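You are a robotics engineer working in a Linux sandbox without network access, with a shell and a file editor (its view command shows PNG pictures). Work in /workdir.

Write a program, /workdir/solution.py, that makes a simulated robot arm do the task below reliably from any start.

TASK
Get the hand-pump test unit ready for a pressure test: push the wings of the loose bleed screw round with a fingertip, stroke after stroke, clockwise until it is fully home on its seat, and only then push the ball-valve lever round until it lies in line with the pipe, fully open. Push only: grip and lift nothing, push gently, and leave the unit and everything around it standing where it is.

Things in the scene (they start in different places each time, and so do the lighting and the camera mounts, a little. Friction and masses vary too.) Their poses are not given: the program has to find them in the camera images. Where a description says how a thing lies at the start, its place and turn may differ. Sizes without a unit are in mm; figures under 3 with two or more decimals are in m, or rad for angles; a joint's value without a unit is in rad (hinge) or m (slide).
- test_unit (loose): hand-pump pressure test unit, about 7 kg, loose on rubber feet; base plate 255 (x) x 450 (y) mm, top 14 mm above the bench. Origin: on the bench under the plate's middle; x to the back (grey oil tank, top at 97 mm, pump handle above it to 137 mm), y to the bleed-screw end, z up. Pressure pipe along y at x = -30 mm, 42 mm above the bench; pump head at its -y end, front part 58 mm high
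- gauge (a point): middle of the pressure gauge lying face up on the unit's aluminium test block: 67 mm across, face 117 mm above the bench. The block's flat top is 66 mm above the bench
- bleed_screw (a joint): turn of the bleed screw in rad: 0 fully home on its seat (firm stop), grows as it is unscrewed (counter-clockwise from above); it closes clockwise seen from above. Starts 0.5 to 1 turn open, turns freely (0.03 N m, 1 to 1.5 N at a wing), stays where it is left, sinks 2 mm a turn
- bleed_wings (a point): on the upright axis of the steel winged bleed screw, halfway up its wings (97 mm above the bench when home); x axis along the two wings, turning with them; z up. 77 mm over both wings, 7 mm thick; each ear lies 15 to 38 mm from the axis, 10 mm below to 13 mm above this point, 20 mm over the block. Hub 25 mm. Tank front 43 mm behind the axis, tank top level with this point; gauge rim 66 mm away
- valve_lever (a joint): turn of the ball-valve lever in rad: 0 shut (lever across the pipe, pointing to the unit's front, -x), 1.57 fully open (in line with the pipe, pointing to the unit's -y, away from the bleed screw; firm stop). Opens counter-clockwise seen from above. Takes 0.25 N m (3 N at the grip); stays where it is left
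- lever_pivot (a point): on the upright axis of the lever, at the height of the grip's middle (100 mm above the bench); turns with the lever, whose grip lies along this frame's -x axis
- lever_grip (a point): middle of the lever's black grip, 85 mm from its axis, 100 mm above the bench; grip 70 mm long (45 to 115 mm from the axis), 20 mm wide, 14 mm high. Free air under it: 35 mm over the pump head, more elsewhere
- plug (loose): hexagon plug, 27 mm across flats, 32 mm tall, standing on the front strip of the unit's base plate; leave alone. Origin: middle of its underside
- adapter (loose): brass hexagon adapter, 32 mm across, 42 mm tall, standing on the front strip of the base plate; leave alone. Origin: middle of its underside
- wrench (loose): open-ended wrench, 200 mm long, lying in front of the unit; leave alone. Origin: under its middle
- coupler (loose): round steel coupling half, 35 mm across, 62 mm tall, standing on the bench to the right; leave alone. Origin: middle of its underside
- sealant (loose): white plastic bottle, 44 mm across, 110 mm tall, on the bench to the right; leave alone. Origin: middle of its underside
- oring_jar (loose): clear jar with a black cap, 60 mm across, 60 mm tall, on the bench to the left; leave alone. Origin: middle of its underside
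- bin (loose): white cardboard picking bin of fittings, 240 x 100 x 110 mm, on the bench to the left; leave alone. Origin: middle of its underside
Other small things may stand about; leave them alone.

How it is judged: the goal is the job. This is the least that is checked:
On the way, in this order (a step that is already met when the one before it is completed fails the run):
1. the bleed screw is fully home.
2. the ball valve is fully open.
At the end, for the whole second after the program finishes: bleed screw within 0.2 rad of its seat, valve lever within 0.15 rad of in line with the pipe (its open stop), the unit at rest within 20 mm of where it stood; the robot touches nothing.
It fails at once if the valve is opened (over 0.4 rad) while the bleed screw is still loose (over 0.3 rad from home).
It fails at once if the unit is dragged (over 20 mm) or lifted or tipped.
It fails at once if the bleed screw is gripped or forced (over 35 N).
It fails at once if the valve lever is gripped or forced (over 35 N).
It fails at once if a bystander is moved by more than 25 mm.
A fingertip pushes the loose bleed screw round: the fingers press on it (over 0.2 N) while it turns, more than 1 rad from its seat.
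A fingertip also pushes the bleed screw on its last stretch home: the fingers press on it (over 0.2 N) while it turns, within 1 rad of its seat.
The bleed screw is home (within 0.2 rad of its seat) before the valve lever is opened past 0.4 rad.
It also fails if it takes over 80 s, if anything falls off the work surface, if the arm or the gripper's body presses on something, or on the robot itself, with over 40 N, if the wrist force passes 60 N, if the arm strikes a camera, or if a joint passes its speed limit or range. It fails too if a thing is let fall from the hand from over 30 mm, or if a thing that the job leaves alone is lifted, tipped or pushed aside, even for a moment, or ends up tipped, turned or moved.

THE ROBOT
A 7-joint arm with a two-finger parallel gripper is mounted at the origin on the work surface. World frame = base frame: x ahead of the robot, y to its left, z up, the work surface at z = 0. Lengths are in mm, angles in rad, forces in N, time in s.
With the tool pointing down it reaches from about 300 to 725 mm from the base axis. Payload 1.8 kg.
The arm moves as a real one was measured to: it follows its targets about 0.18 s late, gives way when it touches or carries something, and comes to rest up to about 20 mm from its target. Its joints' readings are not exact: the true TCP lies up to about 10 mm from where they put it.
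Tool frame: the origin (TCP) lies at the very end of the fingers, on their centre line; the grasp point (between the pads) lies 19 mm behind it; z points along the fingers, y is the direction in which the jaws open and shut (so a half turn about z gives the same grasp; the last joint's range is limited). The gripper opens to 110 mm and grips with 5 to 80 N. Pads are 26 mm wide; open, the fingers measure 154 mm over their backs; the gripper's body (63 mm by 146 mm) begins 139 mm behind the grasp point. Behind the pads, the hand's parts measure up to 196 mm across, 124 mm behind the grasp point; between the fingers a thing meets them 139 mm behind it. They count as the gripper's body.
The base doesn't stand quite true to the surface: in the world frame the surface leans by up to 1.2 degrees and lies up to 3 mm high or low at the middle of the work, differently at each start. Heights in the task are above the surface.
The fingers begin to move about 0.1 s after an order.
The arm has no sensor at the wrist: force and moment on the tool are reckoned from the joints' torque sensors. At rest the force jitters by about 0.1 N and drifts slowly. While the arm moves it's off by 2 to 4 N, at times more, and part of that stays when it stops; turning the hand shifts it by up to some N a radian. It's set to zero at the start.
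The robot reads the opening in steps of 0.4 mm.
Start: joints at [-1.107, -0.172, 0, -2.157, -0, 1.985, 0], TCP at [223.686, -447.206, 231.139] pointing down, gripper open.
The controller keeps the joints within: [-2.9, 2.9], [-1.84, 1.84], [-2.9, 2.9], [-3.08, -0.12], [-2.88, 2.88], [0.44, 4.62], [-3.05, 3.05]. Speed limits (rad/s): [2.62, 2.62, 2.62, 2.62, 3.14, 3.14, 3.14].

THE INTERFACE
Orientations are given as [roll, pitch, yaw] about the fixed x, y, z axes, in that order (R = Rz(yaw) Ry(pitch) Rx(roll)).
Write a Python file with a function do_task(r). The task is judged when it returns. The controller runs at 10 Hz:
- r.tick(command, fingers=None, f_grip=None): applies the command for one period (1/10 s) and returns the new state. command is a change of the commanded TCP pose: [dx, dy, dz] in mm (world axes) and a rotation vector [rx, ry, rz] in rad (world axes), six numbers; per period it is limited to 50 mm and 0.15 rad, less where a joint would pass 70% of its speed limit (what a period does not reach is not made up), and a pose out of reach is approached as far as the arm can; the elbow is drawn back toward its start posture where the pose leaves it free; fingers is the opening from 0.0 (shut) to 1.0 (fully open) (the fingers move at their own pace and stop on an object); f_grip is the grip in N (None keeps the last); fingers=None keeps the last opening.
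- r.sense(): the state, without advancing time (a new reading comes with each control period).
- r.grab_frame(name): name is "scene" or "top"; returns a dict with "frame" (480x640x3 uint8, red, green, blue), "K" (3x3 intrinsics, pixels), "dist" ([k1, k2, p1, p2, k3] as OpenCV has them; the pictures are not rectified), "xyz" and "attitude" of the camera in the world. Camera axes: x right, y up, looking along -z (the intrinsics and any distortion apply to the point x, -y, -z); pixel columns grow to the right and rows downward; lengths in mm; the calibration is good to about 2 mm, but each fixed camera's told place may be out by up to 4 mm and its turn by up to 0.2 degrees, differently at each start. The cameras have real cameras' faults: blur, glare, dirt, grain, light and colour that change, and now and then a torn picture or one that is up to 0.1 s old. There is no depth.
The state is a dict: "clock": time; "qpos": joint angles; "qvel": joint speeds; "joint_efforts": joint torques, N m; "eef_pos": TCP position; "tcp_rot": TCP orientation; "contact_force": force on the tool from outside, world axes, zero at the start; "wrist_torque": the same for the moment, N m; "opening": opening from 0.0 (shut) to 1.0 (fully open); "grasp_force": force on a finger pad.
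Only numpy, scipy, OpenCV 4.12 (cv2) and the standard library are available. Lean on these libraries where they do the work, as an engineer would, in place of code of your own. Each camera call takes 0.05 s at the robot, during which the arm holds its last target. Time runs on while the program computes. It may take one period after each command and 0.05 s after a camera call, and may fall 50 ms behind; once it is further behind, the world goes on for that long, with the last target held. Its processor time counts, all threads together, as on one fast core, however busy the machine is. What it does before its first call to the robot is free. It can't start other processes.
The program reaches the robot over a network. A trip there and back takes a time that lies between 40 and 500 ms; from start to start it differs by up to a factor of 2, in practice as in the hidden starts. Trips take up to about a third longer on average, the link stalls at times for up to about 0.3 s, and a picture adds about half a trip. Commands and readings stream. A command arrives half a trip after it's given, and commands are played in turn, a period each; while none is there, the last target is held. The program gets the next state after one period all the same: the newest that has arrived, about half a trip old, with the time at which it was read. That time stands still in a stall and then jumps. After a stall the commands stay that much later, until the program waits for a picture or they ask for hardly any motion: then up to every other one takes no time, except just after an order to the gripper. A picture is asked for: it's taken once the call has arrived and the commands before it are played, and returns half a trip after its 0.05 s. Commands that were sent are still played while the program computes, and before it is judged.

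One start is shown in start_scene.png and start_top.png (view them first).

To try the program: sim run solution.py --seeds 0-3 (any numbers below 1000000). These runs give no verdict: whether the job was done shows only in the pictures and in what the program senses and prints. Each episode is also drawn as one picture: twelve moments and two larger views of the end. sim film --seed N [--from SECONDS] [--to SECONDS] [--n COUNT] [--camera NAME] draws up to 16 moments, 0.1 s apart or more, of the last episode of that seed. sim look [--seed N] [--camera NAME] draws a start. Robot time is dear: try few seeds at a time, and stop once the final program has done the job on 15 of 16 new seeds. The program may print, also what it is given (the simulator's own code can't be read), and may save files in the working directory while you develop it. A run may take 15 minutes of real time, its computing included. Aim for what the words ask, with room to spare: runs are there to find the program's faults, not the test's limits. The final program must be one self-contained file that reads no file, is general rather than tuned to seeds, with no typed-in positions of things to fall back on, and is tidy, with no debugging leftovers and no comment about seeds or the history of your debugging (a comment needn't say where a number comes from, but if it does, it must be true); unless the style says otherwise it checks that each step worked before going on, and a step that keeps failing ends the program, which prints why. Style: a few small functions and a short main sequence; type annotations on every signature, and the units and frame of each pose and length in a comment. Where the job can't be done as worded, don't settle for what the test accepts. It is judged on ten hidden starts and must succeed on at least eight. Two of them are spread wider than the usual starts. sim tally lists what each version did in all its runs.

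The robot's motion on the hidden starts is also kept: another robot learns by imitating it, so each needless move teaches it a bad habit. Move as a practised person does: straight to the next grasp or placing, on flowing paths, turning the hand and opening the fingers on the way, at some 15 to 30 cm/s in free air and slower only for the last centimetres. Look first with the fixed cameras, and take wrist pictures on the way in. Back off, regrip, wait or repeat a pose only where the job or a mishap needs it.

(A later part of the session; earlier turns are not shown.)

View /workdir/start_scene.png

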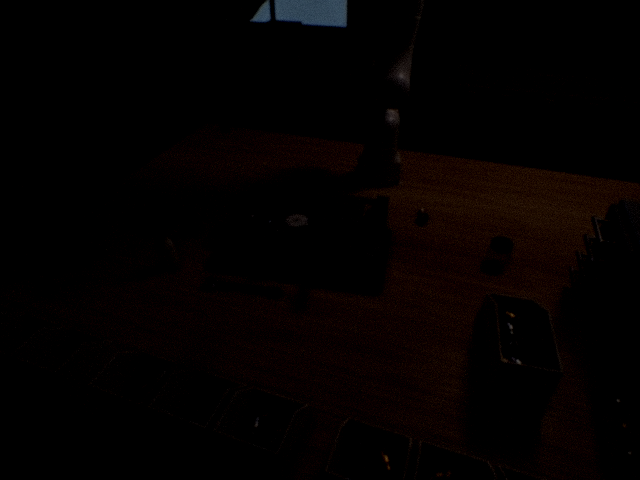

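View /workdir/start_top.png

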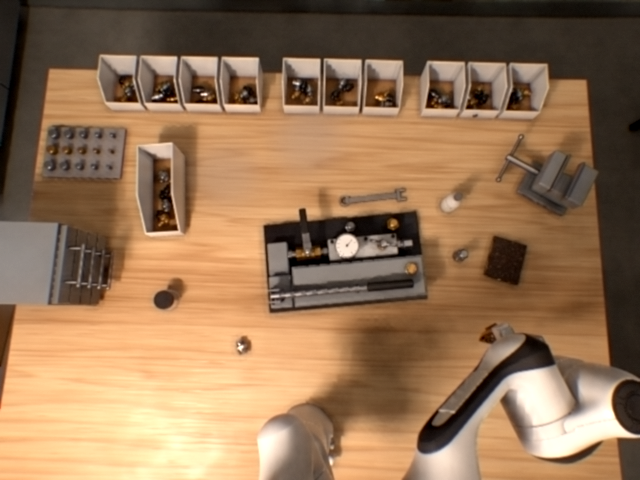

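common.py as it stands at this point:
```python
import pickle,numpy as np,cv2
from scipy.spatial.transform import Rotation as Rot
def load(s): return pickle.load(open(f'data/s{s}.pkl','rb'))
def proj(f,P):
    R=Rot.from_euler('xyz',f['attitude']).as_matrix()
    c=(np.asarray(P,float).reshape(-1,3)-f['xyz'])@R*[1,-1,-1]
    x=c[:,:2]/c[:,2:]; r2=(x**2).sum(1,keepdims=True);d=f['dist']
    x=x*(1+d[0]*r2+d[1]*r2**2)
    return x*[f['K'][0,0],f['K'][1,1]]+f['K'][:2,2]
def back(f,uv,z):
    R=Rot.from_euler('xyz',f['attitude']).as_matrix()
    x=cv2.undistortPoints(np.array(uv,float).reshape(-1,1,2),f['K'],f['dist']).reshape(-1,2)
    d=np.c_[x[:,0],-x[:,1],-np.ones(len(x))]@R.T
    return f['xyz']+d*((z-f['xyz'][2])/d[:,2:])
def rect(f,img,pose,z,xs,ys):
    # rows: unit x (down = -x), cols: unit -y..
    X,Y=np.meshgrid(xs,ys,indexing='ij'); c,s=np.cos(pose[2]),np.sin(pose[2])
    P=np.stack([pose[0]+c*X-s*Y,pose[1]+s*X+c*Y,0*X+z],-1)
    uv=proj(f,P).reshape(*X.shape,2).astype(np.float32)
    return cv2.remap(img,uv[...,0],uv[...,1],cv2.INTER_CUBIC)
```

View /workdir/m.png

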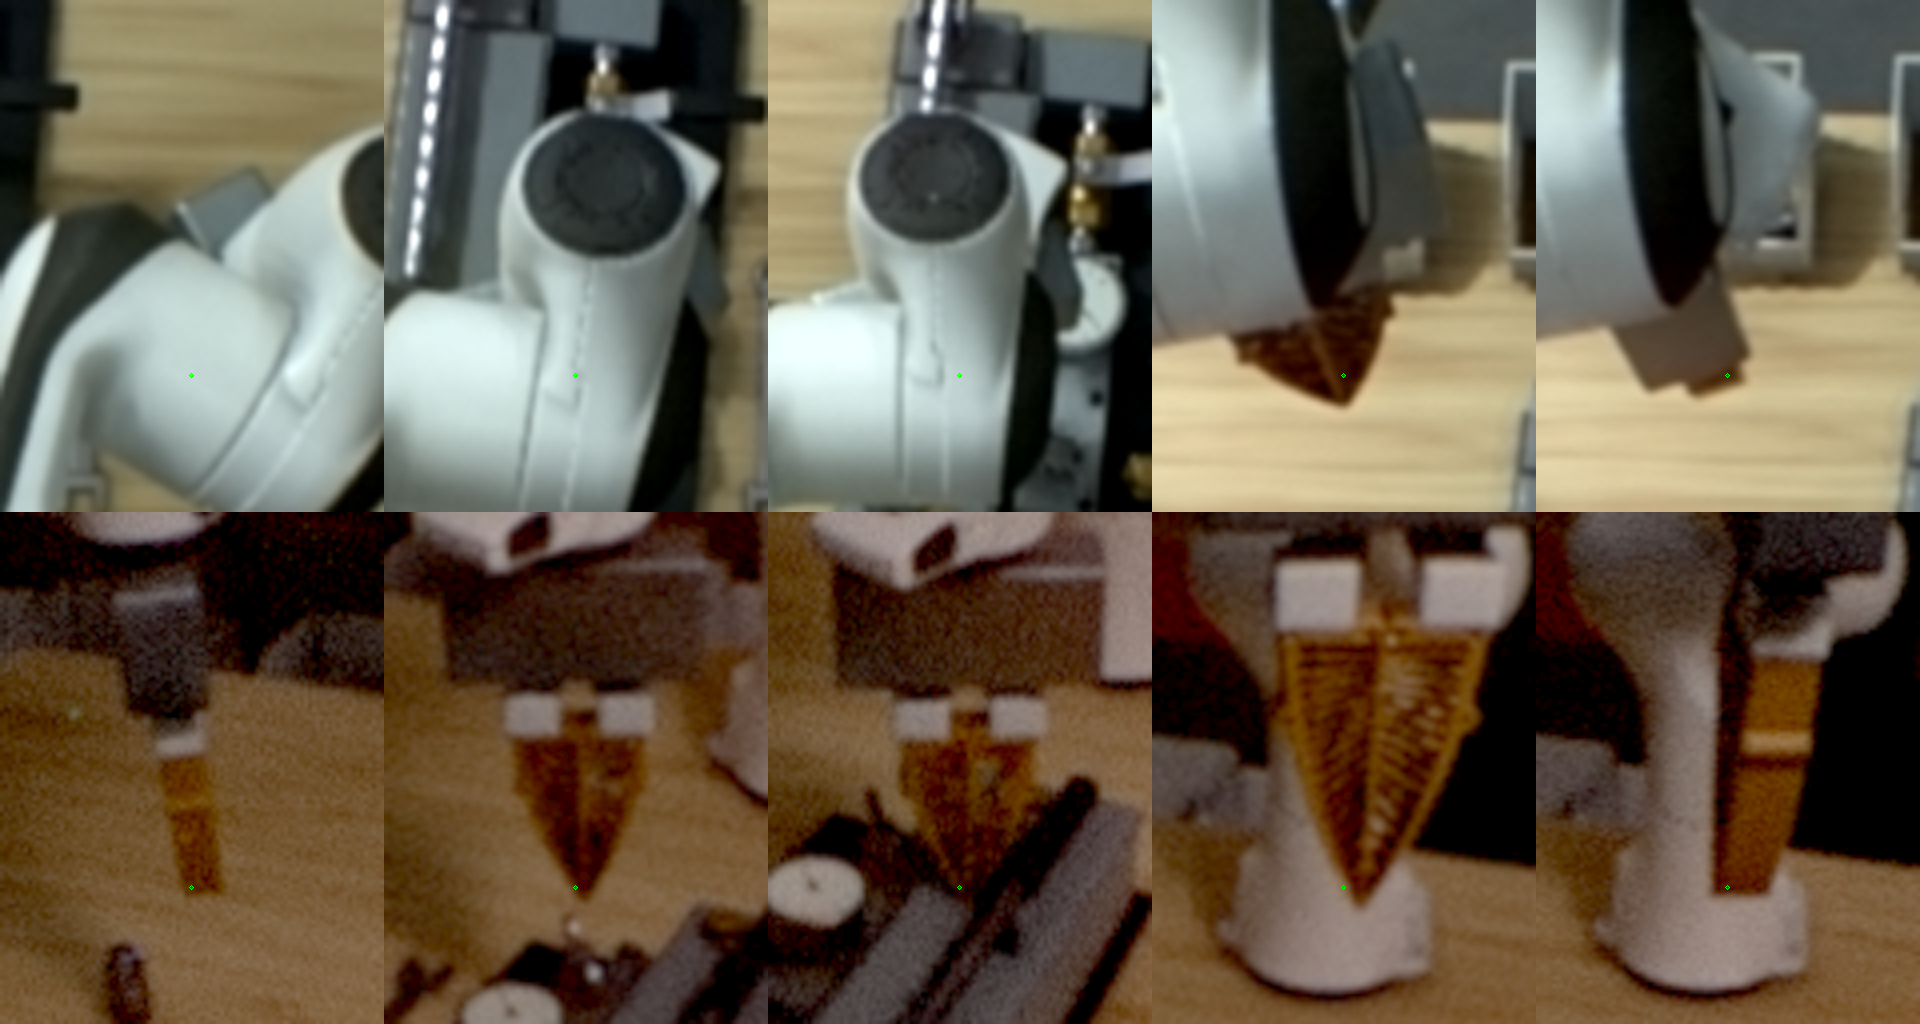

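```bash
cd /workdir; cat > vis.py <<'E'
import numpy as np,cv2
from scipy.optimize import minimize
from scipy.ndimage import map_coordinates
from scipy.spatial.transform import Rotation
from common import proj as project
def place(p,P):
    return Rotation.from_euler('z',p[2]).apply(P)+[p[0],p[1],0]
def sample(g,cam,P):
    return map_coordinates(g,project(cam,P).T[::-1],order=1,mode='nearest').reshape(np.shape(P)[:-1])
FACES=[(-127.5,127.5,-225,225,14,0),(13,115,-145,207,97,.5),(-60,0,-43,148,66,.7),(-63,22,-210,-157,58,.5),(74,97,46,167,130,0)]
def coarse(g,cam):
    st=8.
    X,Y=np.meshgrid(np.arange(0,1150,st),np.arange(-650,650,st),indexing='ij')
    plan=sample(cv2.GaussianBlur(g,(0,0),1.3),cam,np.stack([X,Y,0*X+60],-1))
    u=np.arange(-35,36)*st; x,y=np.meshgrid(u,u,indexing='ij')
    T=np.full(x.shape,.8,np.float32)
    for x0,x1,y0,y1,z,v in FACES: T[(x>x0)&(x<x1)&(y>y0)&(y<y1)]=v
    T[np.hypot(x+30,y-5)<31]=1
    res=[]
    for a in range(0,360,5):
        t=cv2.warpAffine(T,cv2.getRotationMatrix2D((35,35),a,1),T.shape,borderValue=.8)
        _,v,_,(j,i)=cv2.minMaxLoc(cv2.matchTemplate(plan,t,cv2.TM_CCOEFF_NORMED))
        res.append((v,X[i+35,j+35],Y[i+35,j+35],np.radians(a)))
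    return max(res),res
def edges():
    P=[];N=[]
    def line(a,b,z,n):
        k=int(np.hypot(b[0]-a[0],b[1]-a[1])/6)
        P.append(np.linspace((*a,z),(*b,z),k));N.append(np.tile((*n,0),(k,1)))
    line((-127.5,-220),(-127.5,220),10,(-1,0))
    line((-120,225),(0,225),10,(0,1));line((-120,-225),(0,-225),10,(0,-1))
    line((-60,-40),(-60,145),66,(1,0));line((0,45),(0,145),66,(-1,0))
    line((-58,148),(-2,148),66,(0,-1));line((-58,-43),(-2,-43),66,(0,1))
    line((74,50),(74,165),128,(-1,0));line((97,50),(97,165),128,(1,0))
    a=np.linspace(0,2*np.pi,120,endpoint=False);u=np.c_[np.cos(a),np.sin(a),0*a]
    P.append([-30,5,117]+30.5*u);N.append(-u)
    return np.vstack(P),np.vstack(N)
def fine(g,cam,p0):
    P,N=edges();S=np.array([1,1,.005]);p=np.array(p0)/S
    for w in (6,2.5):
        Q=np.vstack([P+w*N,P-w*N]);gb=cv2.GaussianBlur(g,(0,0),w/4)
        def cost(p):
            a,b=sample(gb,cam,place(p*S,Q)).reshape(2,-1); return -np.tanh((a-b)/.6).mean()
        r=minimize(cost,p,method='Nelder-Mead',options=dict(initial_simplex=p+np.vstack([np.zeros(3),np.eye(3)*w]),xatol=.1,fatol=1e-3));p=r.x
    return p*S,-r.fun
if __name__=='__main__':
    from common import *
    import time
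    poses={};o=[]
    for s in range(24):
        d=load(s);f=d['top'][0];im=np.median([x['frame'] for x in d['top']],0)
        g=np.log(im.mean(2)+10).astype(np.float32);t=time.process_time()
        b,res=coarse(g,f);t1=time.process_time();p,sc=fine(g,f,b[1:]);poses[s]=p
        sec=max(x[0] for x in res if np.cos(x[3]-b[3])<.5)
        print(s,np.round(b,2),round(sec,2),p.round(3),round(sc,2),round(t1-t,2),round(time.process_time()-t1,2))
        c=rect(f,im.astype(np.uint8),p,103,np.arange(30,-90,-.4),np.arange(165,45,-.4));c=np.clip(c*(230/np.percentile(c,99)),0,255).astype(np.uint8)
        cv2.circle(c,(150,150),96,(0,255,0));cv2.putText(c,str(s),(5,20),0,.7,(255,255,0),2);o.append(c)
    pickle.dump(poses,open('poses.pkl','wb'))
    cv2.imwrite('m.png',np.vstack([np.hstack(o[i:i+6]) for i in range(0,24,6)])[...,::-1])
E
python3 vis.py
cat > fk.py <<'E'
import numpy as np
DH=[(0,333,0),(0,0,-1),(0,316,1),(82.5,0,1),(-82.5,384,-1),(0,0,1),(88,0,1)]
def fk(q,L):
    T=np.eye(4);ax=[]
    for (a,d,al),t in zip(DH,q):
        ca,sa=np.cos(al*np.pi/2),np.sin(al*np.pi/2);c,s=np.cos(t),np.sin(t)
        T=T@np.array([[c,-s,0,a],[s*ca,c*ca,-sa,-d*sa],[s*sa,c*sa,ca,d*ca],[0,0,0,1]]);ax.append((T[:3,2],T[:3,3]))
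    p=T[:3,3]+L*T[:3,2]
    return p,T[:3,:3],np.array([np.r_[np.cross(z,p-o),z] for z,o in ax]).T
E
python3 -c "
from fk import *
import pickle
log,_=pickle.load(open('ex1.pkl','rb'))
for i in (0,60,200,260):
  s=log[i][2];p,R,J=fk(s['qpos'],0);print(R.T@(s['eef_pos']-p),s['qpos'].round(2))
"
```

View /workdir/m.png

```text
0 [  0.68 584.    -2.     4.89] 0.62 [587.635   2.998   4.898] 0.58 0.03 0.01
1 [ 6.00e-01  7.12e+02 -1.00e+01  2.60e-01] 0.43 [ 7.07606e+02 -1.15160e+01  2.69000e-01] 0.66 0.03 0.01
2 [ 7.90e-01  5.68e+02 -2.00e+00  3.50e-01] 0.57 [5.71901e+02 3.06000e-01 3.47000e-01] 0.74 0.03 0.01
3 [  0.8  576.   -34.     1.48] 0.55 [575.641 -29.541   1.489] 0.74 0.03 0.01
4 [  0.82 632.   -34.     0.79] 0.67 [635.477 -39.143   0.85 ] 0.73 0.03 0.01
5 [  0.84 552.    38.     1.66] 0.59 [551.683  41.012   1.69 ] 0.68 0.03 0.01
6 [  0.78 536.   -26.     2.27] 0.6 [536.704 -27.062   2.246] 0.7 0.03 0.01
7 [  0.75 560.   -18.     1.75] 0.59 [564.828 -20.733   1.711] 0.7 0.03 0.01
8 [  0.8  536.   166.     2.53] 0.6 [538.103 167.542   2.57 ] 0.78 0.03 0.01
9 [  0.82 464.   -82.     2.88] 0.66 [469.873 -79.585   2.897] 0.67 0.03 0.01
10 [   0.82  560.   -114.      4.36] 0.67 [ 557.089 -112.234    4.333] 0.78 0.03 0.01
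11 [  0.67 488.    62.     4.28] 0.47 [487.502  64.926   4.224] 0.4 0.03 0.01
12 [  0.75 528.    30.     1.4 ] 0.56 [529.052  32.034   1.437] 0.66 0.03 0.01
13 [  0.62 600.    78.     0.96] 0.54 [611.319  83.321   0.828] 0.19 0.03 0.01
14 [  0.76 552.    46.     4.54] 0.59 [555.518  44.226   4.501] 0.68 0.03 0.01
15 [  0.66 544.     6.     6.11] 0.56 [551.779  -1.244   6.063] 0.26 0.03 0.02
16 [  0.69 536.   -90.     2.79] 0.65 [544.359 -85.524   2.8  ] 0.66 0.03 0.01
17 [ 8.00e-01  6.24e+02 -5.80e+01  6.10e-01] 0.52 [628.49  -56.351   0.655] 0.75 0.03 0.01
18 [  0.7  520.   102.     3.84] 0.64 [520.488 113.51    3.796] 0.64 0.03 0.01
19 [6.80e-01 6.72e+02 9.40e+01 9.00e-02] 0.49 [6.84092e+02 9.39270e+01 7.80000e-02] 0.75 0.03 0.01
20 [  0.77 592.    46.     4.36] 0.61 [589.911  48.716   4.365] 0.68 0.03 0.01
21 [  0.69 576.   -42.     0.7 ] 0.56 [583.333 -50.299   0.632] 0.2 0.03 0.02
22 [   0.65  520.   -146.      4.19] 0.59 [ 528.2   -147.166    4.223] 0.64 0.03 0.01
23 [  0.76 560.   -42.     5.85] 0.54 [560.084 -40.145   5.892] 0.59 0.03 0.01
[-8.05891513e-15 -8.23917525e-13  3.48300000e+02] [-1.11 -0.17  0.   -2.16  0.    1.99 -0.  ]
[ 3.09412727e-13 -7.34609752e-13  3.48300000e+02] [-0.25 -0.15  0.14 -2.35  0.03  2.18 -0.42]
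[ 4.60000207e-13 -6.95755542e-13  3.48300000e+02] [ 0.    0.04  0.03 -2.26  0.01  2.29 -0.29]
[-1.38482159e-13  3.01665244e-14  3.48300000e+02] [ 0.26  0.68 -0.12 -0.51  0.06  1.19  1.42]
```

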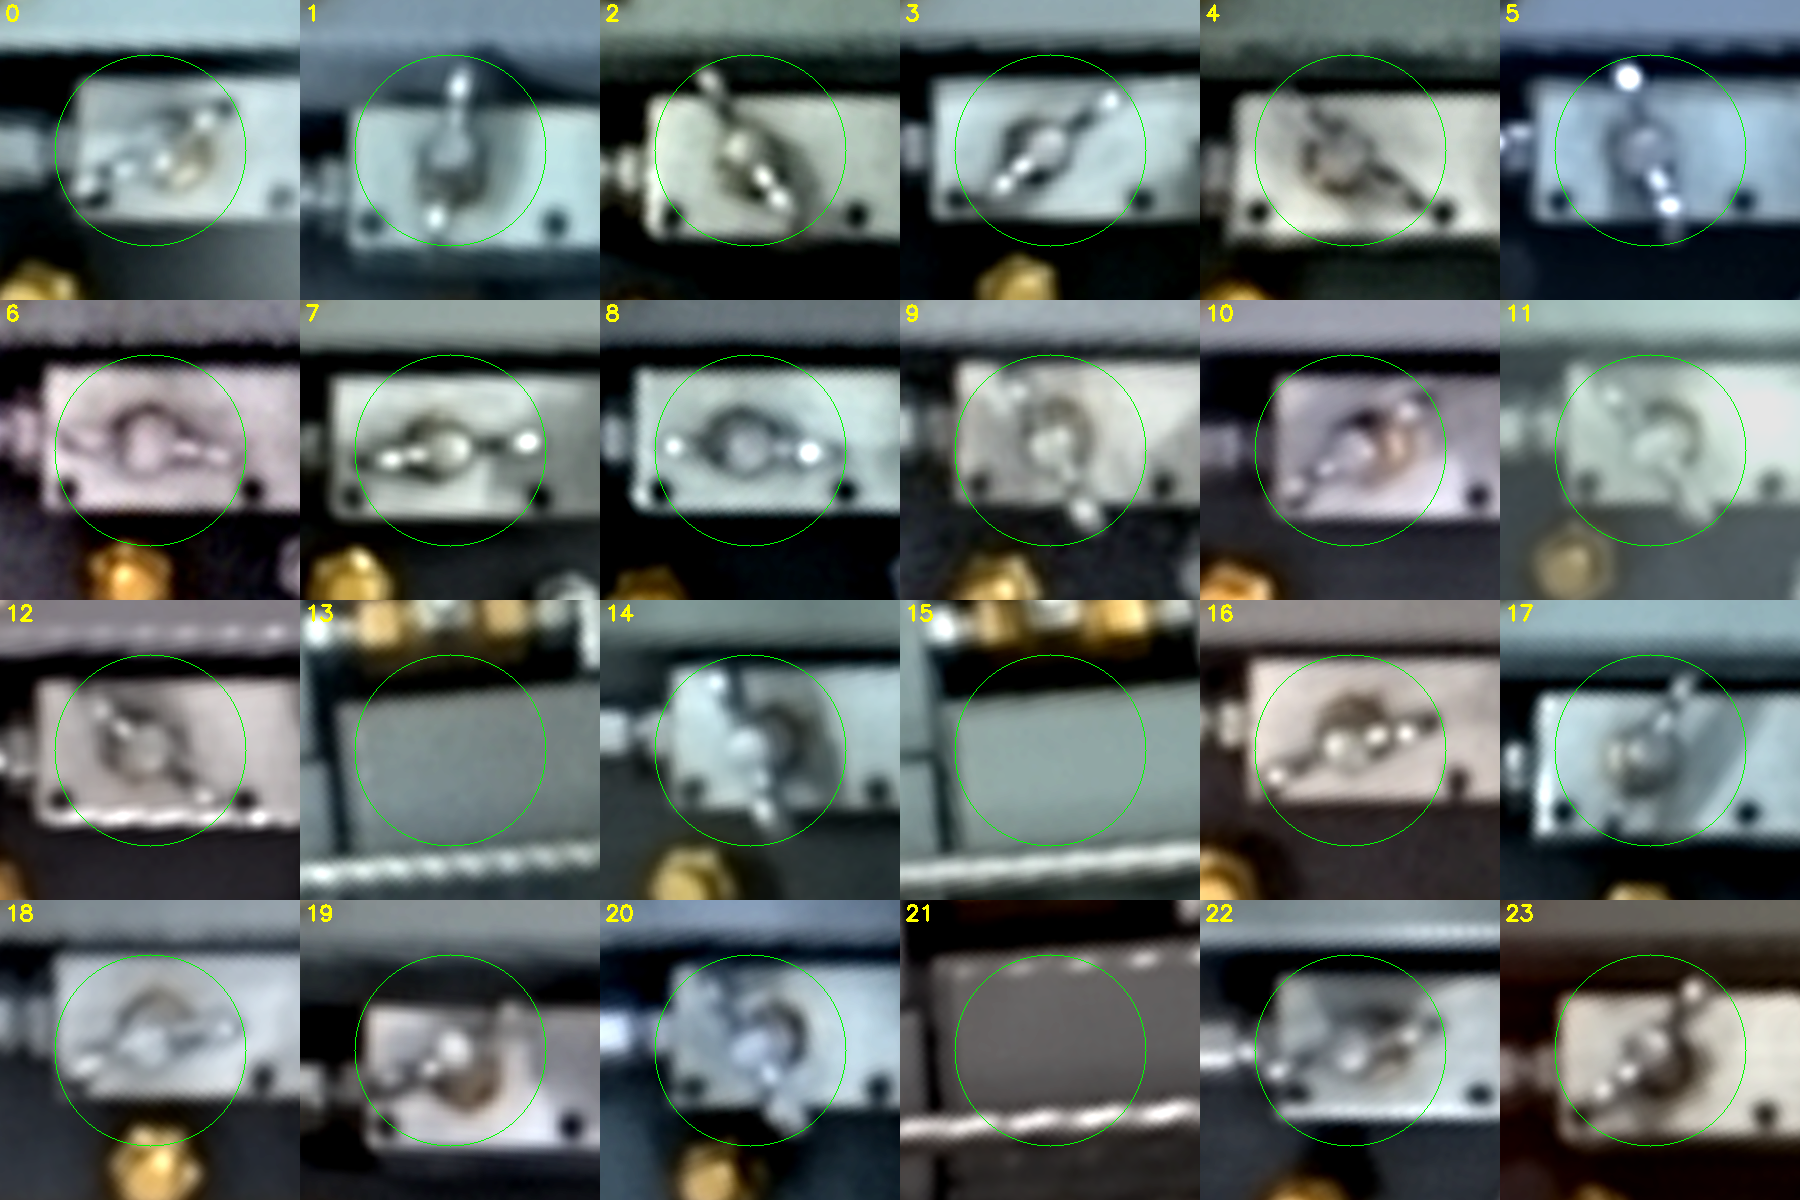

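```bash
cd /workdir; cat > vis2.py <<'E'
from vis import *
from common import *
def locate(g,f):
    b,res=coarse(g,f);v=np.array([x[0] for x in res])
    pk=[res[i] for i in np.argsort(-v) if v[i]>=v[(np.arange(-2,3)+i)%72].max()][:3]
    c=sorted([fine(g,f,x[1:]) for x in pk],key=lambda x:-x[1]);return c
def wings(g,f,p,mode):
    a=np.radians(np.arange(0,180,3));u=np.c_[np.cos(a),np.sin(a),0*a][:,None];n=np.c_[-np.sin(a),np.cos(a),0*a][:,None]
    r=np.r_[-36:-14:2,16:38:2][None,:,None]
    C=np.array([-30,105,105])+r*u
    S=lambda d:sample(g,f,place(p,(C+d).reshape(-1,3)).reshape(C.shape))
    w=mode[1];c=S(0*n);l,rr=S(w*n),S(-w*n);fw,bk=S(w*u),S(-w*u)
    if mode[0]==0: e=abs(2*c-l-rr)
    if mode[0]==1: e=abs(2*c-l-rr)-.5*abs(2*c-fw-bk)
    if mode[0]==2: e=np.maximum(np.minimum(c-l,c-rr),np.minimum(l-c,rr-c)).clip(0)
    if mode[0]==3: e=np.sqrt(np.maximum(np.minimum(c-l,c-rr),np.minimum(l-c,rr-c)).clip(0))
    if mode[0]==4: e=np.sqrt(abs(2*c-l-rr))-.5*np.sqrt(abs(2*c-fw-bk))
    from scipy.ndimage import gaussian_filter1d
    s=gaussian_filter1d(e.mean(1),1.5,mode='wrap');i=s.argmax()
    far=np.cos(2*(a-a[i]))<.5
    return np.degrees(a[i]),(s[i]-s[far].max())/(s[i]-s.min())
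if __name__=='__main__':
  lab={0:120,1:171,2:30,3:128,4:50,5:18,6:83,7:97,8:88,9:30,10:127,11:40,12:50,14:20,16:108,17:155,18:104,19:125,20:30,22:106,23:137}
  poses={}
  for s in range(24):
    d=load(s);f=d['top'][0];im=np.mean([x['frame'] for x in d['top'][:2]],0)
    g=np.log(im.mean(2)+10).astype(np.float32)
    c=locate(g,f);p=poses[s]=c[0][0]
    print(s,[round(float(x[1]),2) for x in c],lab.get(s),' | '.join('%3d %.2f'%wings(g,f,p,m) for m in [(0,6),(1,6),(2,5),(2,7),(3,5),(3,7),(4,6)]))
  pickle.dump(poses,open('poses.pkl','wb'))
E
python3 vis2.py
cat > ident.py <<'E'
from fk import *
import pickle
from scipy.spatial.transform import Rotation as Rot
np.set_printoptions(precision=1,suppress=True,linewidth=200)
log,_=pickle.load(open('ex1.pkl','rb'))
for i in list(range(50,160,3)):
    c,y,s=log[i];p,R,J=fk(s['qpos'],348.3)
    e=np.r_[c-p,(Rot.from_euler('xyz',[np.pi,0,y])*Rot.from_matrix(R).inv()).as_rotvec()]
    print(i,1000*np.linalg.pinv(J)@e,1000*s['qvel'])
E
python3 ident.py
```

```text
0 [0.58, 0.18, 0.07] 120 135 0.63 | 135 0.27 | 135 0.76 | 135 0.66 | 135 0.47 | 135 0.38 | 135 0.24
1 [0.66, 0.26, 0.19] 171 171 0.55 | 171 0.52 | 171 0.75 | 171 0.65 | 171 0.69 | 171 0.55 | 171 0.39
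2 [0.74, 0.34, 0.3] 30  29 0.59 |  29 0.50 |  29 0.87 |  29 0.83 |  29 0.81 |  29 0.75 |  29 0.42
3 [0.74, 0.3, 0.26] 128 132 0.43 | 129 0.29 | 126 0.80 | 129 0.74 | 126 0.60 | 129 0.49 | 129 0.37
4 [0.73, 0.27, 0.08] 50  51 0.41 |  51 0.35 |  51 0.77 |  51 0.66 |  51 0.76 |  51 0.67 |  51 0.42
5 [0.68, 0.27, 0.06] 18  14 0.72 |  14 0.61 |  18 0.88 |  18 0.87 |  18 0.79 |  18 0.78 |  14 0.56
6 [0.7, 0.29, 0.29] 83 132 0.11 |  99 0.04 |  87 0.28 | 126 0.25 |  87 0.49 |  96 0.18 |  99 0.10
7 [0.7, 0.27, 0.21] 97  96 0.61 |  96 0.27 |  96 0.81 |  96 0.74 |  96 0.76 |  96 0.63 |  96 0.24
8 [0.78, 0.31, 0.12] 88  87 0.10 |  75 0.06 |  87 0.60 |  87 0.47 |  87 0.52 |  87 0.46 |  75 0.13
9 [0.67, 0.32, 0.08] 30  27 0.49 |  29 0.31 |  45 0.47 |  29 0.54 |  45 0.37 |  45 0.30 |  29 0.34
10 [0.78, 0.27] 127 141 0.46 | 138 0.24 | 138 0.76 | 135 0.60 | 135 0.72 | 132 0.55 | 138 0.31
11 [0.39, 0.19, 0.02] 40 135 0.07 |  42 0.26 | 135 0.25 | 135 0.60 |  48 0.10 | 135 0.33 |  42 0.27
12 [0.66, 0.25, 0.08] 50  33 0.20 |  51 0.26 |  51 0.74 |  51 0.60 |  51 0.74 |  51 0.62 |  51 0.34
13 [0.61, 0.19, 0.07] None  29 0.58 |  29 0.44 |  29 0.48 |  33 0.51 |  33 0.38 |  33 0.42 |  29 0.42
14 [0.67, 0.33, 0.18] 20  12 0.64 |  12 0.53 |  12 0.66 |  12 0.63 |  12 0.52 |  12 0.46 |  12 0.45
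15 [0.54, 0.26, 0.12] None 144 0.57 | 144 0.40 | 144 0.60 | 144 0.32 | 144 0.58 | 144 0.37 | 144 0.44
16 [0.66, 0.27, 0.19] 108 108 0.46 | 126 0.24 | 108 0.65 | 108 0.54 | 105 0.51 | 108 0.35 | 126 0.19
17 [0.75, 0.3, 0.25] 155 153 0.34 | 153 0.34 | 156 0.60 | 156 0.55 | 156 0.73 | 156 0.68 | 153 0.39
18 [0.64, 0.28, 0.06] 104  29 0.18 | 102 0.00 | 102 0.45 | 102 0.14 | 102 0.39 | 102 0.12 | 102 0.07
19 [0.75, 0.27, 0.25] 125 126 0.27 | 129 0.22 | 129 0.52 | 129 0.31 | 129 0.40 | 126 0.26 | 129 0.27
20 [0.69, 0.32, 0.05] 30  24 0.23 |  24 0.36 | 123 0.45 | 123 0.45 | 123 0.39 | 123 0.37 |  21 0.38
21 [0.51, 0.2, 0.07] None  51 0.23 |  54 0.34 |  39 0.39 |  39 0.29 |  39 0.27 |  39 0.21 |  54 0.39
22 [0.64, 0.25, 0.09] 106 105 0.25 | 108 0.26 | 105 0.59 | 129 0.55 | 105 0.60 | 105 0.33 | 108 0.24
23 [0.59, 0.26, 0.23] 137 144 0.47 | 144 0.38 | 138 0.64 | 138 0.46 | 138 0.42 | 141 0.19 | 144 0.42
50 [  2.1 -31.6  -5.8 -28.4  16.1  24.9 -30.6] [ 55.7  -2.  -47.2  -5.    0.2   3.  -42.4]
53 [  2.8 -30.9  -3.1 -28.   12.5  24.8 -21.8] [ 56.4  -0.9 -63.4  -1.4   0.4   2.6  -2.6]
56 [  2.2 -30.4  -2.6 -27.8   9.   24.8 -19. ] [ 54.2   0.7 -52.8  -1.3   0.2   0.8  -0.1]
59 [ -6.6 -29.2 -12.2 -26.9   2.6  24.8 -33.2] [ 11.4   1.  -16.9  -0.8  -2.5  -0.    1.6]
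62 [-18.3 -25.4 -25.3 -23.5  -6.6  24.2 -54.6] [  -0.4    1.  -165.     0.6    0.8   -0.4 -154.3]
65 [ -1.6 -22.9  -2.  -21.2 -10.8  23.4 -15.5] [  1.2  -0.8 -74.9  -0.1   0.3  -0.5 -65.5]
68 [  0.2 -22.9   0.4 -21.2 -11.   23.5 -11.8] [ 1.2 -1.   0.5 -0.4 -2.4 -0.2 -0.6]
71 [  2.1 -63.6   1.3 -65.7  -6.6  27.4 -11.4] [ 2.9 -3.5 -3.1 -6.7  0.1  0.3 -0.6]
74 [ 11.5 -89.   12.4 -86.3   0.1  30.    9. ] [  47.6 -171.8    0.7 -185.2    0.5   -0.6    1.4]
77 [ 17.7 -56.4  25.5 -52.4   7.2  27.6  46.9] [ 110.4 -154.7    0.5 -140.3    1.3   -0.5   39.4]
80 [ 18.  -10.6  28.4  -8.2  10.6  25.9  55.9] [ 96.8 -11.5  65.7  -5.7   0.3   9.2 151.6]
83 [ 9.7 42.8 19.5 45.2  6.6 16.6 44.1] [ 77.7   0.6  39.5  -0.7  -0.6  43.8 115.1]
86 [-1.4 82.9  7.5 83.  -4.2  9.7 27.7] [ 31.5 167.3   0.  181.5  -0.7   0.6  37.7]
89 [-12.1  70.4  -7.3  75.2 -14.2   3.1   7. ] [  0.4 216.8 -20.  213.5   0.5  -1.5   0.1]
92 [-17.6  37.8 -17.9  46.8 -18.1  -2.3 -26.5] [   0.4  142.8 -104.   146.3  -28.     0.1   -0.9]
95 [-18.6   1.2 -21.    8.8 -14.   -1.5 -46.3] [ -30.7   32.9 -101.4   31.5   -9.8   -0.6 -117.2]
98 [-13.8 -39.3 -15.7 -37.4 -13.1   4.6 -38.2] [ -50.7   -1.4  -74.3   -0.1   -4.3   -1.7 -116.6]
101 [ -5.7 -89.1  -6.1 -88.3 -13.1  13.  -21. ] [ -29.5  -93.6  -35.6 -134.1   -4.1    1.3  -60.1]
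104 [  3.5 -96.1   5.5 -92.3 -11.4  16.1  -1.2] [  -0.8 -218.6   -0.3 -222.4    0.7    0.6    1.4]
107 [ 15.8 -71.4  23.  -65.6  -4.   14.4  30. ] [  17.2 -182.2   57.2 -181.3   -0.1   -0.3    1. ]
110 [ 18.6 -31.7  30.  -24.7   7.   12.4  56.8] [ 74.9 -72.2  83.2 -68.8   0.4  -0.8 123.3]
113 [14.6 14.2 23.6 20.9 10.8 11.7 49.4] [ 75.3  -1.6  66.9   1.7   0.7   2.2 134.7]
116 [ 5.1 71.1 12.2 73.7  6.2 10.6 33.2] [ 48.8  77.1  21.2 111.9  -0.3  -0.1  72.8]
119 [-5.  81.  -0.8 82.6 -2.3  5.9 14.8] [  1.9 217.6   1.  216.9   0.6  -0.9  -0. ]
122 [-15.9  53.8 -16.1  62.   -8.6  -0.8 -14. ] [  0.3 184.2 -68.3 183.5   0.2  -1.3  -0. ]
125 [-19.2  18.2 -22.1  27.1 -11.6  -3.1 -45.6] [-36.5  84.9 -89.7  87.1  -1.   -0.9 -89.3]
128 [-16.6 -17.8 -18.8 -12.4 -13.2   0.7 -43.2] [ -62.9    1.   -74.7    1.1   -1.    -2.5 -131.6]
131 [ -9.9 -68.  -10.7 -68.8 -14.2   8.6 -28.9] [-47.7 -11.9 -44.8 -41.9  -7.1  -1.3 -88. ]
134 [ -2.3 -43.3  -1.8 -34.3 -12.8   7.5 -13.5] [  -9.8 -102.4    1.6  -97.1   -1.2    0.    -8.9]
137 [ -2.2 -28.6  -1.8 -22.5 -12.8   7.  -13.4] [ 0.8 -3.9 -1.2 -3.7  0.6 -1.8 -0. ]
140 [ -2.2 -28.5  -1.7 -22.  -12.8   7.  -13.2] [-0.2 -0.   0.9 -0.4 -0.3 -0.2 -0.2]
143 [  8.5 -16.1  11.3 -15.3 -10.   13.1   8.8] [-1.9  0.9  1.   1.4 -0.4  0.4  0.2]
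146 [39.  34.1 49.9 13.3  0.9 35.4 89.4] [ 40.5   9.9 156.8   0.7   0.1  -0.1  94.2]
149 [35.2 75.1 44.7 58.3  0.1 27.8 94.7] [178.4 182.9 175.3  85.4   1.3  99.2 334.1]
152 [ 7.5 34.8  9.3 37.2 -7.3 10.2 39. ] [110.2 184.   46.5 145.2  -0.1  23.6 155.1]
155 [ 1.1  7.8  1.4 15.5 -7.9  8.3 25. ] [ 0.2 11.1 -1.3 14.   1.1  1.1  0.1]
158 [ 1.2  7.7  1.5 14.1 -7.9  8.3 25. ] [-0.4  0.9 -5.4  0.5 -0.5 -0.5  1.1]
```

```bash
cd /workdir; cat > solution.py <<'E'
"""Close the bleed screw of the hand-pump test unit, then open its ball valve, by pushing.

Lengths are in mm, angles in rad, forces in N, times in s.
World frame: the robot's base. Unit frame: on the bench under the plate's middle,
x to the tank, y to the bleed-screw end, z up. Angles about the screw and the lever
count counter-clockwise from the unit's x. A unit pose is (x, y, yaw) in the world.
The shut fingers form a wedge; its 26 mm edge is kept parallel to the unit's y.
"""
from collections import deque
from typing import Any, Callable

import cv2
import numpy as np
from scipy.ndimage import gaussian_filter1d, map_coordinates
from scipy.optimize import minimize
from scipy.spatial.transform import Rotation

Array = np.ndarray
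Camera = dict[str, Any]

# The unit's own shape: mm, unit frame.
SCREW = np.array([-30.0, 105.0, 0.0])
PIVOT = np.array([-30.0, -100.0, 0.0])
GAUGE = np.array([-30.0, 5.0, 117.0])
DIAL_RADIUS = 30.5
BOLTS = np.array([[-52.0, 139.0, 66.0], [-52.0, 63.0, 66.0]])
FACES = [  # x from, x to, y from, y to, brightness: plate, tank, block, pump head, handle
    (-127, 127, -225, 225, 0.0), (13, 115, -145, 207, 0.5), (-60, 0, -43, 148, 0.7),
    (-63, 22, -210, -157, 0.5), (74, 97, 46, 167, 0.0)]
EDGES = [  # from (x, y), to (x, y), z; the brighter side lies to the left
    ((-127.5, -220), (-127.5, 220), 10), ((-120, 225), (0, 225), 10), ((0, -225), (-120, -225), 10),
    ((-60, 145), (-60, -40), 66), ((0, 45), (0, 145), 66), ((-2, 148), (-58, 148), 66),
    ((-58, -43), (-2, -43), 66), ((74, 50), (74, 165), 128), ((97, 165), (97, 50), 128)]

# The fingertip's paths: mm above the bench, mm from an axis, rad in the unit frame.
TRAVEL_Z, HOP_Z, WING_Z, LEVER_Z = 175.0, 134.0, 92.0, 85.0
ORBIT = np.array([27.0, 32.0])  # half axes along x and y: the wedge passes 3 to 8 mm from the hub
LANDING_ROOM = 6.0  # further out where the fingertip comes down
STROKE_FIRST, STROKE_LAST = np.radians(300), np.radians(45)  # the tank is in the way beyond these
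WING_LEAD = np.radians(37)  # a pushed wing runs this far ahead of the fingertip
LEVER_RADIUS = 80.0
LEVER_FIRST, LEVER_OPEN = np.radians(150), np.radians(256)  # fingertip's angle

DT = 0.1
FAST, HOP, NEAR, GENTLE = 270.0, 170.0, 75.0, 45.0  # mm/s
BLOCKED_N, SEAT_N, STOP_N = 4.5, 6.5, 9.0


class StepFailed(Exception):
    """A step of the job did not work; the message says why."""


def to_world(pose: Array, points: Array) -> Array:
    """Points (..., 3), mm: unit frame to world frame."""
    return points @ Rotation.from_euler("z", pose[2]).as_matrix().T + [pose[0], pose[1], 0.0]


def to_unit(pose: Array, points: Array) -> Array:
    """Points (..., 3), mm: world frame to unit frame."""
    return (points - [pose[0], pose[1], 0.0]) @ Rotation.from_euler("z", pose[2]).as_matrix()


def heading(angle: Array | float) -> Array:
    """Level unit vectors (..., 3) at angles (rad) from x."""
    return np.stack([np.cos(angle), np.sin(angle), np.zeros_like(angle)], axis=-1)


def brightness(camera: Camera, points: Array) -> Array:
    """The picture's log brightness where world points (..., 3), mm, appear in it."""
    turn = Rotation.from_euler("xyz", camera["attitude"]).as_matrix()
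    local = (points.reshape(-1, 3) - camera["xyz"]) @ turn * [1, -1, -1]
    pixels = cv2.projectPoints(local, np.zeros(3), np.zeros(3), camera["K"], camera["dist"])[0]
    values = map_coordinates(camera["grey"], pixels[:, 0].T[::-1], order=1, mode="nearest")
    return values.reshape(points.shape[:-1])


def rough_poses(camera: Camera) -> list[Array]:
    """The three unit poses at which a plan of the unit best matches the picture."""
    cell, half = 8.0, 35  # mm a cell; cells from the template's middle to its border
    grid = np.stack(np.meshgrid(np.arange(0, 1150, cell), np.arange(-650, 650, cell), 60.0,
                                indexing="ij"), axis=-1)[:, :, 0]  # mm, world
    plan = cv2.GaussianBlur(brightness(camera, grid), (0, 0), 0.5)
    x, y = cell * np.mgrid[-half:half + 1, -half:half + 1]
    template = np.full(x.shape, 0.8, np.float32)
    for x0, x1, y0, y1, shade in FACES:
        template[(x > x0) & (x < x1) & (y > y0) & (y < y1)] = shade
    template[np.hypot(x - GAUGE[0], y - GAUGE[1]) < DIAL_RADIUS] = 1.0
    scores, poses = [], []
    for degrees in range(0, 360, 5):
        turn = cv2.getRotationMatrix2D((half, half), degrees, 1)
        turned = cv2.warpAffine(template, turn, template.shape, borderValue=0.8)
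        _, score, _, (col, row) = cv2.minMaxLoc(cv2.matchTemplate(plan, turned, cv2.TM_CCOEFF_NORMED))
        scores.append(score)
        poses.append(np.array([*grid[row + half, col + half, :2], np.radians(degrees)]))
    peaks = np.flatnonzero(scores >= np.max([np.roll(scores, k) for k in range(-3, 4)], axis=0))
    return [poses[i] for i in sorted(peaks, key=lambda i: -scores[i])[:3]]


def fit_edges(camera: Camera, pose: Array) -> tuple[float, Array]:
    """Refine a unit pose on the unit's edges; returns the match (at most 1) and the pose."""
    spokes = heading(np.linspace(0, 2 * np.pi, 120, endpoint=False))
    points, normals = [GAUGE + DIAL_RADIUS * spokes], [-spokes]  # mm, unit frame
    for start, end, z in EDGES:
        dx, dy = np.subtract(end, start)
        count = int(np.hypot(dx, dy) / 6)
        points.append(np.linspace((*start, z), (*end, z), count))
        normals.append(np.tile(heading(np.arctan2(dx, -dy)), (count, 1)))
    points, normals = np.vstack(points), np.vstack(normals)

    def mismatch(trial: Array, width: float) -> float:
        sides = np.stack([points + width * normals, points - width * normals])
        light, dark = brightness(camera, to_world(trial, sides))
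        return -np.tanh((light - dark) / 0.6).mean()

    for width in (7.0, 2.5):  # mm to either side of an edge
        simplex = pose + width * np.vstack([np.zeros(3), np.diag([1, 1, 0.005])])
        fit = minimize(mismatch, pose, (width,), "Nelder-Mead",
                       options={"initial_simplex": simplex, "xatol": 0.2, "fatol": 2e-3})
        pose = fit.x
    return -fit.fun, pose


def wing_angle(camera: Camera, pose: Array) -> float:
    """The wings' angle (0 to pi, unit frame): the thin ridge through the screw's axis."""
    angles = np.radians(np.arange(0, 180, 3))
    radii = np.r_[-36:-15:2, 16:37:2]  # mm
    points = SCREW + [0, 0, 105] + radii[:, None, None] * heading(angles)  # mm, unit frame
    across = 5.5 * heading(angles + np.pi / 2)
    middle, left, right = brightness(camera, to_world(pose, points + np.stack([0 * across, across, -across])[:, None]))
    ridge = np.sqrt(np.maximum(np.minimum(middle - left, middle - right),
                               np.minimum(left - middle, right - middle)).clip(0))
    eye = to_unit(pose, camera["xyz"])
    bolts = eye + (BOLTS - eye) * (105 - eye[2]) / (BOLTS[:, 2:] - eye[2])  # as seen at wing height
    clear = np.linalg.norm(points[:, :, None] - bolts, axis=-1).min(axis=-1) > 9
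    score = (ridge * clear).sum(axis=0) / clear.sum(axis=0)
    return angles[gaussian_filter1d(score, 1.5, mode="wrap").argmax()]


def look(r: Any) -> tuple[Array, float]:
    """The unit's pose and the wings' angle (rad, unit frame) from the top camera."""
    for _ in range(4):
        shots = [r.grab_frame("top") for _ in range(3)]
        grey = np.median([shot["frame"].mean(axis=2) for shot in shots], axis=0)
        camera = {**shots[0], "grey": cv2.GaussianBlur(np.log(grey + 10, dtype=np.float32), (0, 0), 0.5)}
        match, pose = max((fit_edges(camera, p) for p in rough_poses(camera)), key=lambda fit: fit[0])
        if match > 0.35:
            return pose, wing_angle(camera, pose)
    raise StepFailed("the test unit was not found in the top camera's pictures")


def timed(points: list[Array], speeds: list[float]) -> Array:
    """One point per period along a polyline (mm) at each leg's speed (mm/s), corners rounded."""
    legs = np.linalg.norm(np.diff(points, axis=0), axis=1)
    times = np.r_[0, np.cumsum(legs / speeds)]
    ticks = np.arange(-DT, times[-1] + 2 * DT, DT)
    path = np.column_stack([np.interp(ticks, times, axis) for axis in np.transpose(points)])
    return gaussian_filter1d(path, 1.0, axis=0, mode="nearest")


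class Finger:
    """Leads the shut fingers' tip along paths given in the unit frame."""

    def __init__(self, r: Any, pose: Array) -> None:
        self.r, self.pose, self.state = r, pose, r.sense()
        self.target = np.array(self.state["eef_pos"])  # commanded TCP: mm, world
        self.attitude = Rotation.from_euler("xyz", self.state["tcp_rot"])  # commanded, world
        self.yaw = self.state["tcp_rot"][2]  # rad, world
        self.work_yaw = (pose[2] + 0.6) % np.pi - np.pi / 2 - 0.6  # the last joint stays in range
        self.goal = self.tip  # where the tip should be: mm, unit frame
        self.trail = deque([self.target], maxlen=8)  # the latest goals: mm, world
        self.trim = np.zeros(3)  # makes up for the arm's sag: mm, world
        self.slack = np.zeros(3)  # makes up for the joints' friction: mm, world
        self.bias = np.zeros(3)  # force reading in free air: N, world

    @property
    def tip(self) -> Array:
        """Measured fingertip: mm, unit frame."""
        return to_unit(self.pose, self.state["eef_pos"])

    @property
    def force(self) -> Array:
        """Force on the fingertip: N, unit frame."""
        return Rotation.from_euler("z", -self.pose[2]).apply(self.state["contact_force"] - self.bias)

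    def step(self, goal: Array) -> None:
        """Go for one period toward a goal (mm, unit frame)."""
        self.goal, point = goal, to_world(self.pose, goal)
        outward = heading(np.arctan2(point[1], point[0]))
        sideways = np.cross([0, 0, 1], outward)
        travel = point - self.trail[-1]
        for axis, play in ((outward, 6.0), (sideways, 2.0)):
            self.slack += axis * (np.clip((self.slack + 1.5 * travel) @ axis, -play, play) - self.slack @ axis)
        if np.linalg.norm(self.force) < 3.5:
            trail = np.array(self.trail)
            misses = np.linspace(trail[:-1], trail[1:], 12).reshape(-1, 3) - self.state["eef_pos"] if len(trail) > 1 else 0 * trail
            miss = misses[np.linalg.norm(misses, axis=1).argmin()]  # across the path, whatever the lag
            self.trim = np.clip(self.trim + 0.2 * miss, -15, 15)
        self.trail.append(point)
        self.yaw += np.clip(0.3 * (self.work_yaw - self.yaw), -0.11, 0.11)
        lean = max(point @ outward - 680, 0) / 400  # rad; far out, the tip leads the wrist
        attitude = Rotation.from_rotvec(-lean * sideways) * Rotation.from_euler("xyz", [np.pi, 0, self.yaw])
        target = point + self.trim + self.slack
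        command = np.r_[target - self.target, (attitude * self.attitude.inv()).as_rotvec()]
        self.state = self.r.tick(command, fingers=0.0, f_grip=10.0)
        self.target, self.attitude = target, attitude
        if self.tip[2] > 122:
            self.bias += 0.3 * (self.state["contact_force"] - self.bias)

    def follow(self, path: Array, stop: Callable[[], bool] = lambda: False) -> bool:
        """Follow a timed path (mm, unit frame); True if `stop` ended it early."""
        for goal in path:
            self.step(goal)
            if stop():
                return True
        return False

    def resistance(self, axis: Array, sense: int) -> float:
        """Force (N) against going round an axis (mm, unit frame); sense +1 is counter-clockwise."""
        return -sense * self.force @ heading(self.bearing(axis) + np.pi / 2)

    def bearing(self, axis: Array) -> float:
        """The tip's angle (0 to 2 pi, unit frame) about an upright axis (mm, unit frame)."""
        x, y, _ = self.tip - axis
        return np.arctan2(y, x) % (2 * np.pi)

    def blocked(self) -> bool:
        """Whether the tip has come down on top of something."""
        return self.force[2] > BLOCKED_N and self.force[2] > np.hypot(*self.force[:2])


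def at_height(point: Array, z: float) -> Array:
    """The point (mm, unit frame) moved to height z (mm)."""
    return np.array([point[0], point[1], z])


def way_to(finger: Finger, landing: Array) -> tuple[list[Array], list[float]]:
    """Waypoints (mm, unit frame) and speeds (mm/s) over the unit and down to a landing point."""
    start, above = finger.goal, at_height(landing, HOP_Z)
    if start[2] > TRAVEL_Z:
        back = (start - above) / np.linalg.norm(start - above)
        points = [start, start - 12 * back, at_height(above + 70 * back, TRAVEL_Z), above + [0, 0, 8]]
        speeds = [FAST / 3, FAST, HOP]
    else:
        points = [start, finger.tip + [0, 0, 6], at_height(finger.tip, HOP_Z), above]
        speeds = [HOP, HOP, HOP]
    return points + [landing], speeds + [NEAR]


def stroke(finger: Finger, first: float) -> str:
    """One clockwise stroke from the angle `first` (rad, unit frame): 'free', 'seated' or 'blocked'."""
    angles = np.linspace(first, STROKE_LAST, 30)
    room = LANDING_ROOM * np.clip(1 - (first - angles) / 0.7, 0, 1)  # mm
    arc = SCREW + [0, 0, WING_Z] + heading(angles) * (np.r_[ORBIT, 0] + room[:, None])
    points, speeds = way_to(finger, arc[0])
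    path = timed(points + list(arc[1:]), speeds + [GENTLE] * (len(arc) - 1))
    down = np.flatnonzero(path[:, 2] > 120)[-1]
    finger.follow(path[:down])
    path = np.vstack([path[down:], path[-1]])
    if not finger.follow(path, lambda: finger.blocked() or finger.resistance(SCREW, -1) > SEAT_N):
        return "free"
    if finger.blocked():
        return "blocked"
    finger.follow(np.tile(finger.goal, (3, 1)))
    return "seated" if finger.resistance(SCREW, -1) > SEAT_N - 1 else "slipped"


def close_screw(finger: Finger, wings: float) -> None:
    """Push the wings (angle in rad, unit frame) clockwise until the seat stops them."""
    for _ in range(7):
        first = STROKE_FIRST - (STROKE_FIRST - wings - np.pi / 2) % np.pi
        outcome = stroke(finger, first)
        print(f"stroke from {np.degrees(first):.0f} to {np.degrees(finger.bearing(SCREW)):.0f} deg: {outcome}")
        if outcome == "seated":
            return
        wings = wings + np.pi / 2 if outcome == "blocked" else finger.bearing(SCREW) - WING_LEAD
    raise StepFailed("the bleed screw did not come onto its seat; the valve stays shut")


def open_valve(finger: Finger) -> None:
    """Push the lever counter-clockwise until its open stop holds it."""
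    angles = np.linspace(LEVER_FIRST, LEVER_OPEN + 0.5, 40)
    arc = PIVOT + [0, 0, LEVER_Z] + LEVER_RADIUS * heading(angles)
    points, speeds = way_to(finger, arc[0])
    speeds += list(np.where(angles[1:] < LEVER_OPEN - 0.1, 1.4 * NEAR, GENTLE))
    path = timed(points + list(arc[1:]), speeds)
    down = np.flatnonzero(path[:, 2] > 120)[-1]
    finger.follow(path[:down])
    stopped = finger.follow(path[down:], lambda: finger.blocked() or finger.resistance(PIVOT, 1) > STOP_N)
    print(f"lever pushed to {np.degrees(finger.bearing(PIVOT)):.0f} deg: {stopped}")


def withdraw(finger: Finger) -> None:
    """Ease off and lift the tip clear of the unit."""
    finger.follow(timed([finger.goal, finger.tip + [0, 0, 6], at_height(finger.tip, TRAVEL_Z)], [HOP, HOP]))


def do_task(r: Any) -> None:
    """Find the unit, seat the bleed screw, open the valve, let go."""
    pose, wings = look(r)
    print(f"unit at {pose.round(2)}, wings at {np.degrees(wings):.0f} deg")
    finger = Finger(r, pose)
    close_screw(finger, wings)
    open_valve(finger)
    withdraw(finger)
E
cat > wrap.py <<'E'

_do=do_task
def do_task(r):
    import pickle
    log=[];pics=[];F=[]
    _st=Finger.step
    def st(self,goal):
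        _st(self,goal);F[:]=[self];log.append(dict(goal=np.array(goal),tip=self.tip,force=self.force,trim=self.trim.copy(),s=self.state,target=self.target.copy()))
    Finger.step=st
    class R:
        def __getattr__(s,k): return getattr(r,k)
        def grab_frame(s,n):
            f=r.grab_frame(n);pics.append(f);return f
    try: _do(R())
    except Exception as e: print('EXC',repr(e))
    f=F[0];n=len(log)
    f.follow(timed([f.goal,at_height(f.goal,200),to_unit(f.pose,np.array([330,-380,230.]))],[200,330]))
    end=[r.grab_frame('top') for _ in range(3)]
    k='k%d'%abs(end[0]['xyz'][0]*1000);print(k,'t=%.1f'%log[n-1]['s']['clock'])
    pickle.dump(dict(log=log[:n],pics=pics,end=end,pose=f.pose),open(f'runs/{k}.pkl','wb'))
E
mkdir -p runs; cat > dev.sh <<'E'
cat solution.py wrap.py > dev.py; sim run dev.py --seeds $1 | tee out.txt
python3 - <<'P'
import re,os
for l in open('out.txt'):
    m=re.match(r'seed (\d+):',l)
    if m: s=m[1]
    m=re.match(r'\s+(k\d+) ',l)
    if m: os.rename(f'runs/{m[1]}.pkl',f'runs/s{s}.pkl')
P
E
cat > tv.py <<'E'
import solution as S,time,numpy as np
from common import load
lab={0:120,1:171,2:30,3:128,4:50,5:18,6:83,7:97,8:88,9:30,10:127,11:40,12:50,14:20,16:108,17:155,18:104,19:125,20:30,22:106,23:137}
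fe=S.fit_edges;sc=[]
def f2(*a):
    x=fe(*a);sc.append(round(float(x[0]),2));return x
S.fit_edges=f2
for s in range(24):
    d=load(s)
    class R:
        i=0
        def grab_frame(self,n): self.i+=1;return d['top'][self.i%3]
    t=time.process_time();sc.clear();p,w=S.look(R());print(s,p.round(2),round(np.degrees(w)),lab.get(s),sc,round(time.process_time()-t,2))
E
python3 tv.py; python3 -c "
import pickle
log,_=pickle.load(open('ex1.pkl','rb'));print([round(l[2]['grasp_force'],1) for l in log[::15]],log[50][2]['opening'])"
```

```text
0 [587.46   3.02   4.9 ] 117 120 [0.6, 0.18, 0.07] 0.15
1 [ 7.0758e+02 -1.1480e+01  2.7000e-01] 171 171 [0.68, 0.2, 0.27] 0.12
2 [5.7176e+02 2.5000e-01 3.5000e-01] 30 30 [0.75, 0.35] 0.1
3 [575.49 -29.35   1.49] 126 128 [0.75, 0.26, 0.3] 0.12
4 [635.49 -38.93   0.85] 51 50 [0.74, 0.28] 0.11
5 [551.6   41.09   1.69] 18 18 [0.69, 0.27, 0.05] 0.12
6 [536.6  -26.97   2.25] 87 83 [0.71, 0.27, 0.13] 0.13
7 [564.82 -20.65   1.71] 96 97 [0.7, 0.27, 0.14] 0.13
8 [538.03 167.58   2.57] 87 88 [0.78, 0.31, 0.13] 0.13
9 [469.67 -79.54   2.9 ] 45 30 [0.68, 0.33, 0.08] 0.12
10 [ 557.09 -112.26    4.33] 138 127 [0.8, 0.27] 0.1
11 [487.59  64.94   4.22] 54 40 [0.41, 0.2, 0.03] 0.12
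12 [529.02  32.07   1.44] 54 50 [0.67, 0.25] 0.1
13 [616.75  99.19   4.05] 33 None [0.2, 0.63] 0.1
14 [555.44  44.22   4.5 ] 12 20 [0.69, 0.33, 0.17] 0.12
15 [566.53   2.46   3.  ] 144 None [0.26, 0.56, 0.12] 0.13
16 [544.28 -85.52   2.8 ] 108 108 [0.68, 0.27, 0.2] 0.12
17 [628.51 -56.35   0.65] 156 155 [0.76, 0.26, 0.1] 0.12
18 [520.51 113.49   3.8 ] 105 104 [0.66, 0.28] 0.1
19 [6.8413e+02 9.3960e+01 8.0000e-02] 129 125 [0.77, 0.27, 0.23] 0.12
20 [589.79  48.66   4.37] 123 30 [0.69, 0.33, 0.05] 0.11
21 [603.82 -26.85   3.84] 39 None [0.21, 0.52, 0.07] 0.13
22 [ 528.18 -147.21    4.22] 105 106 [0.65, 0.27, 0.1] 0.12
23 [560.27 -40.07   5.89] 141 137 [0.61, 0.27] 0.1
[0.0, 0.0, 0.0, 0.0, 0.0, 0.0, 0.0, 0.0, 0.0, 0.0, 0.0, 0.0, 0.0, 5.3, 0.0, 0.0, 0.0, 0.0] 0.00318552036199095
```

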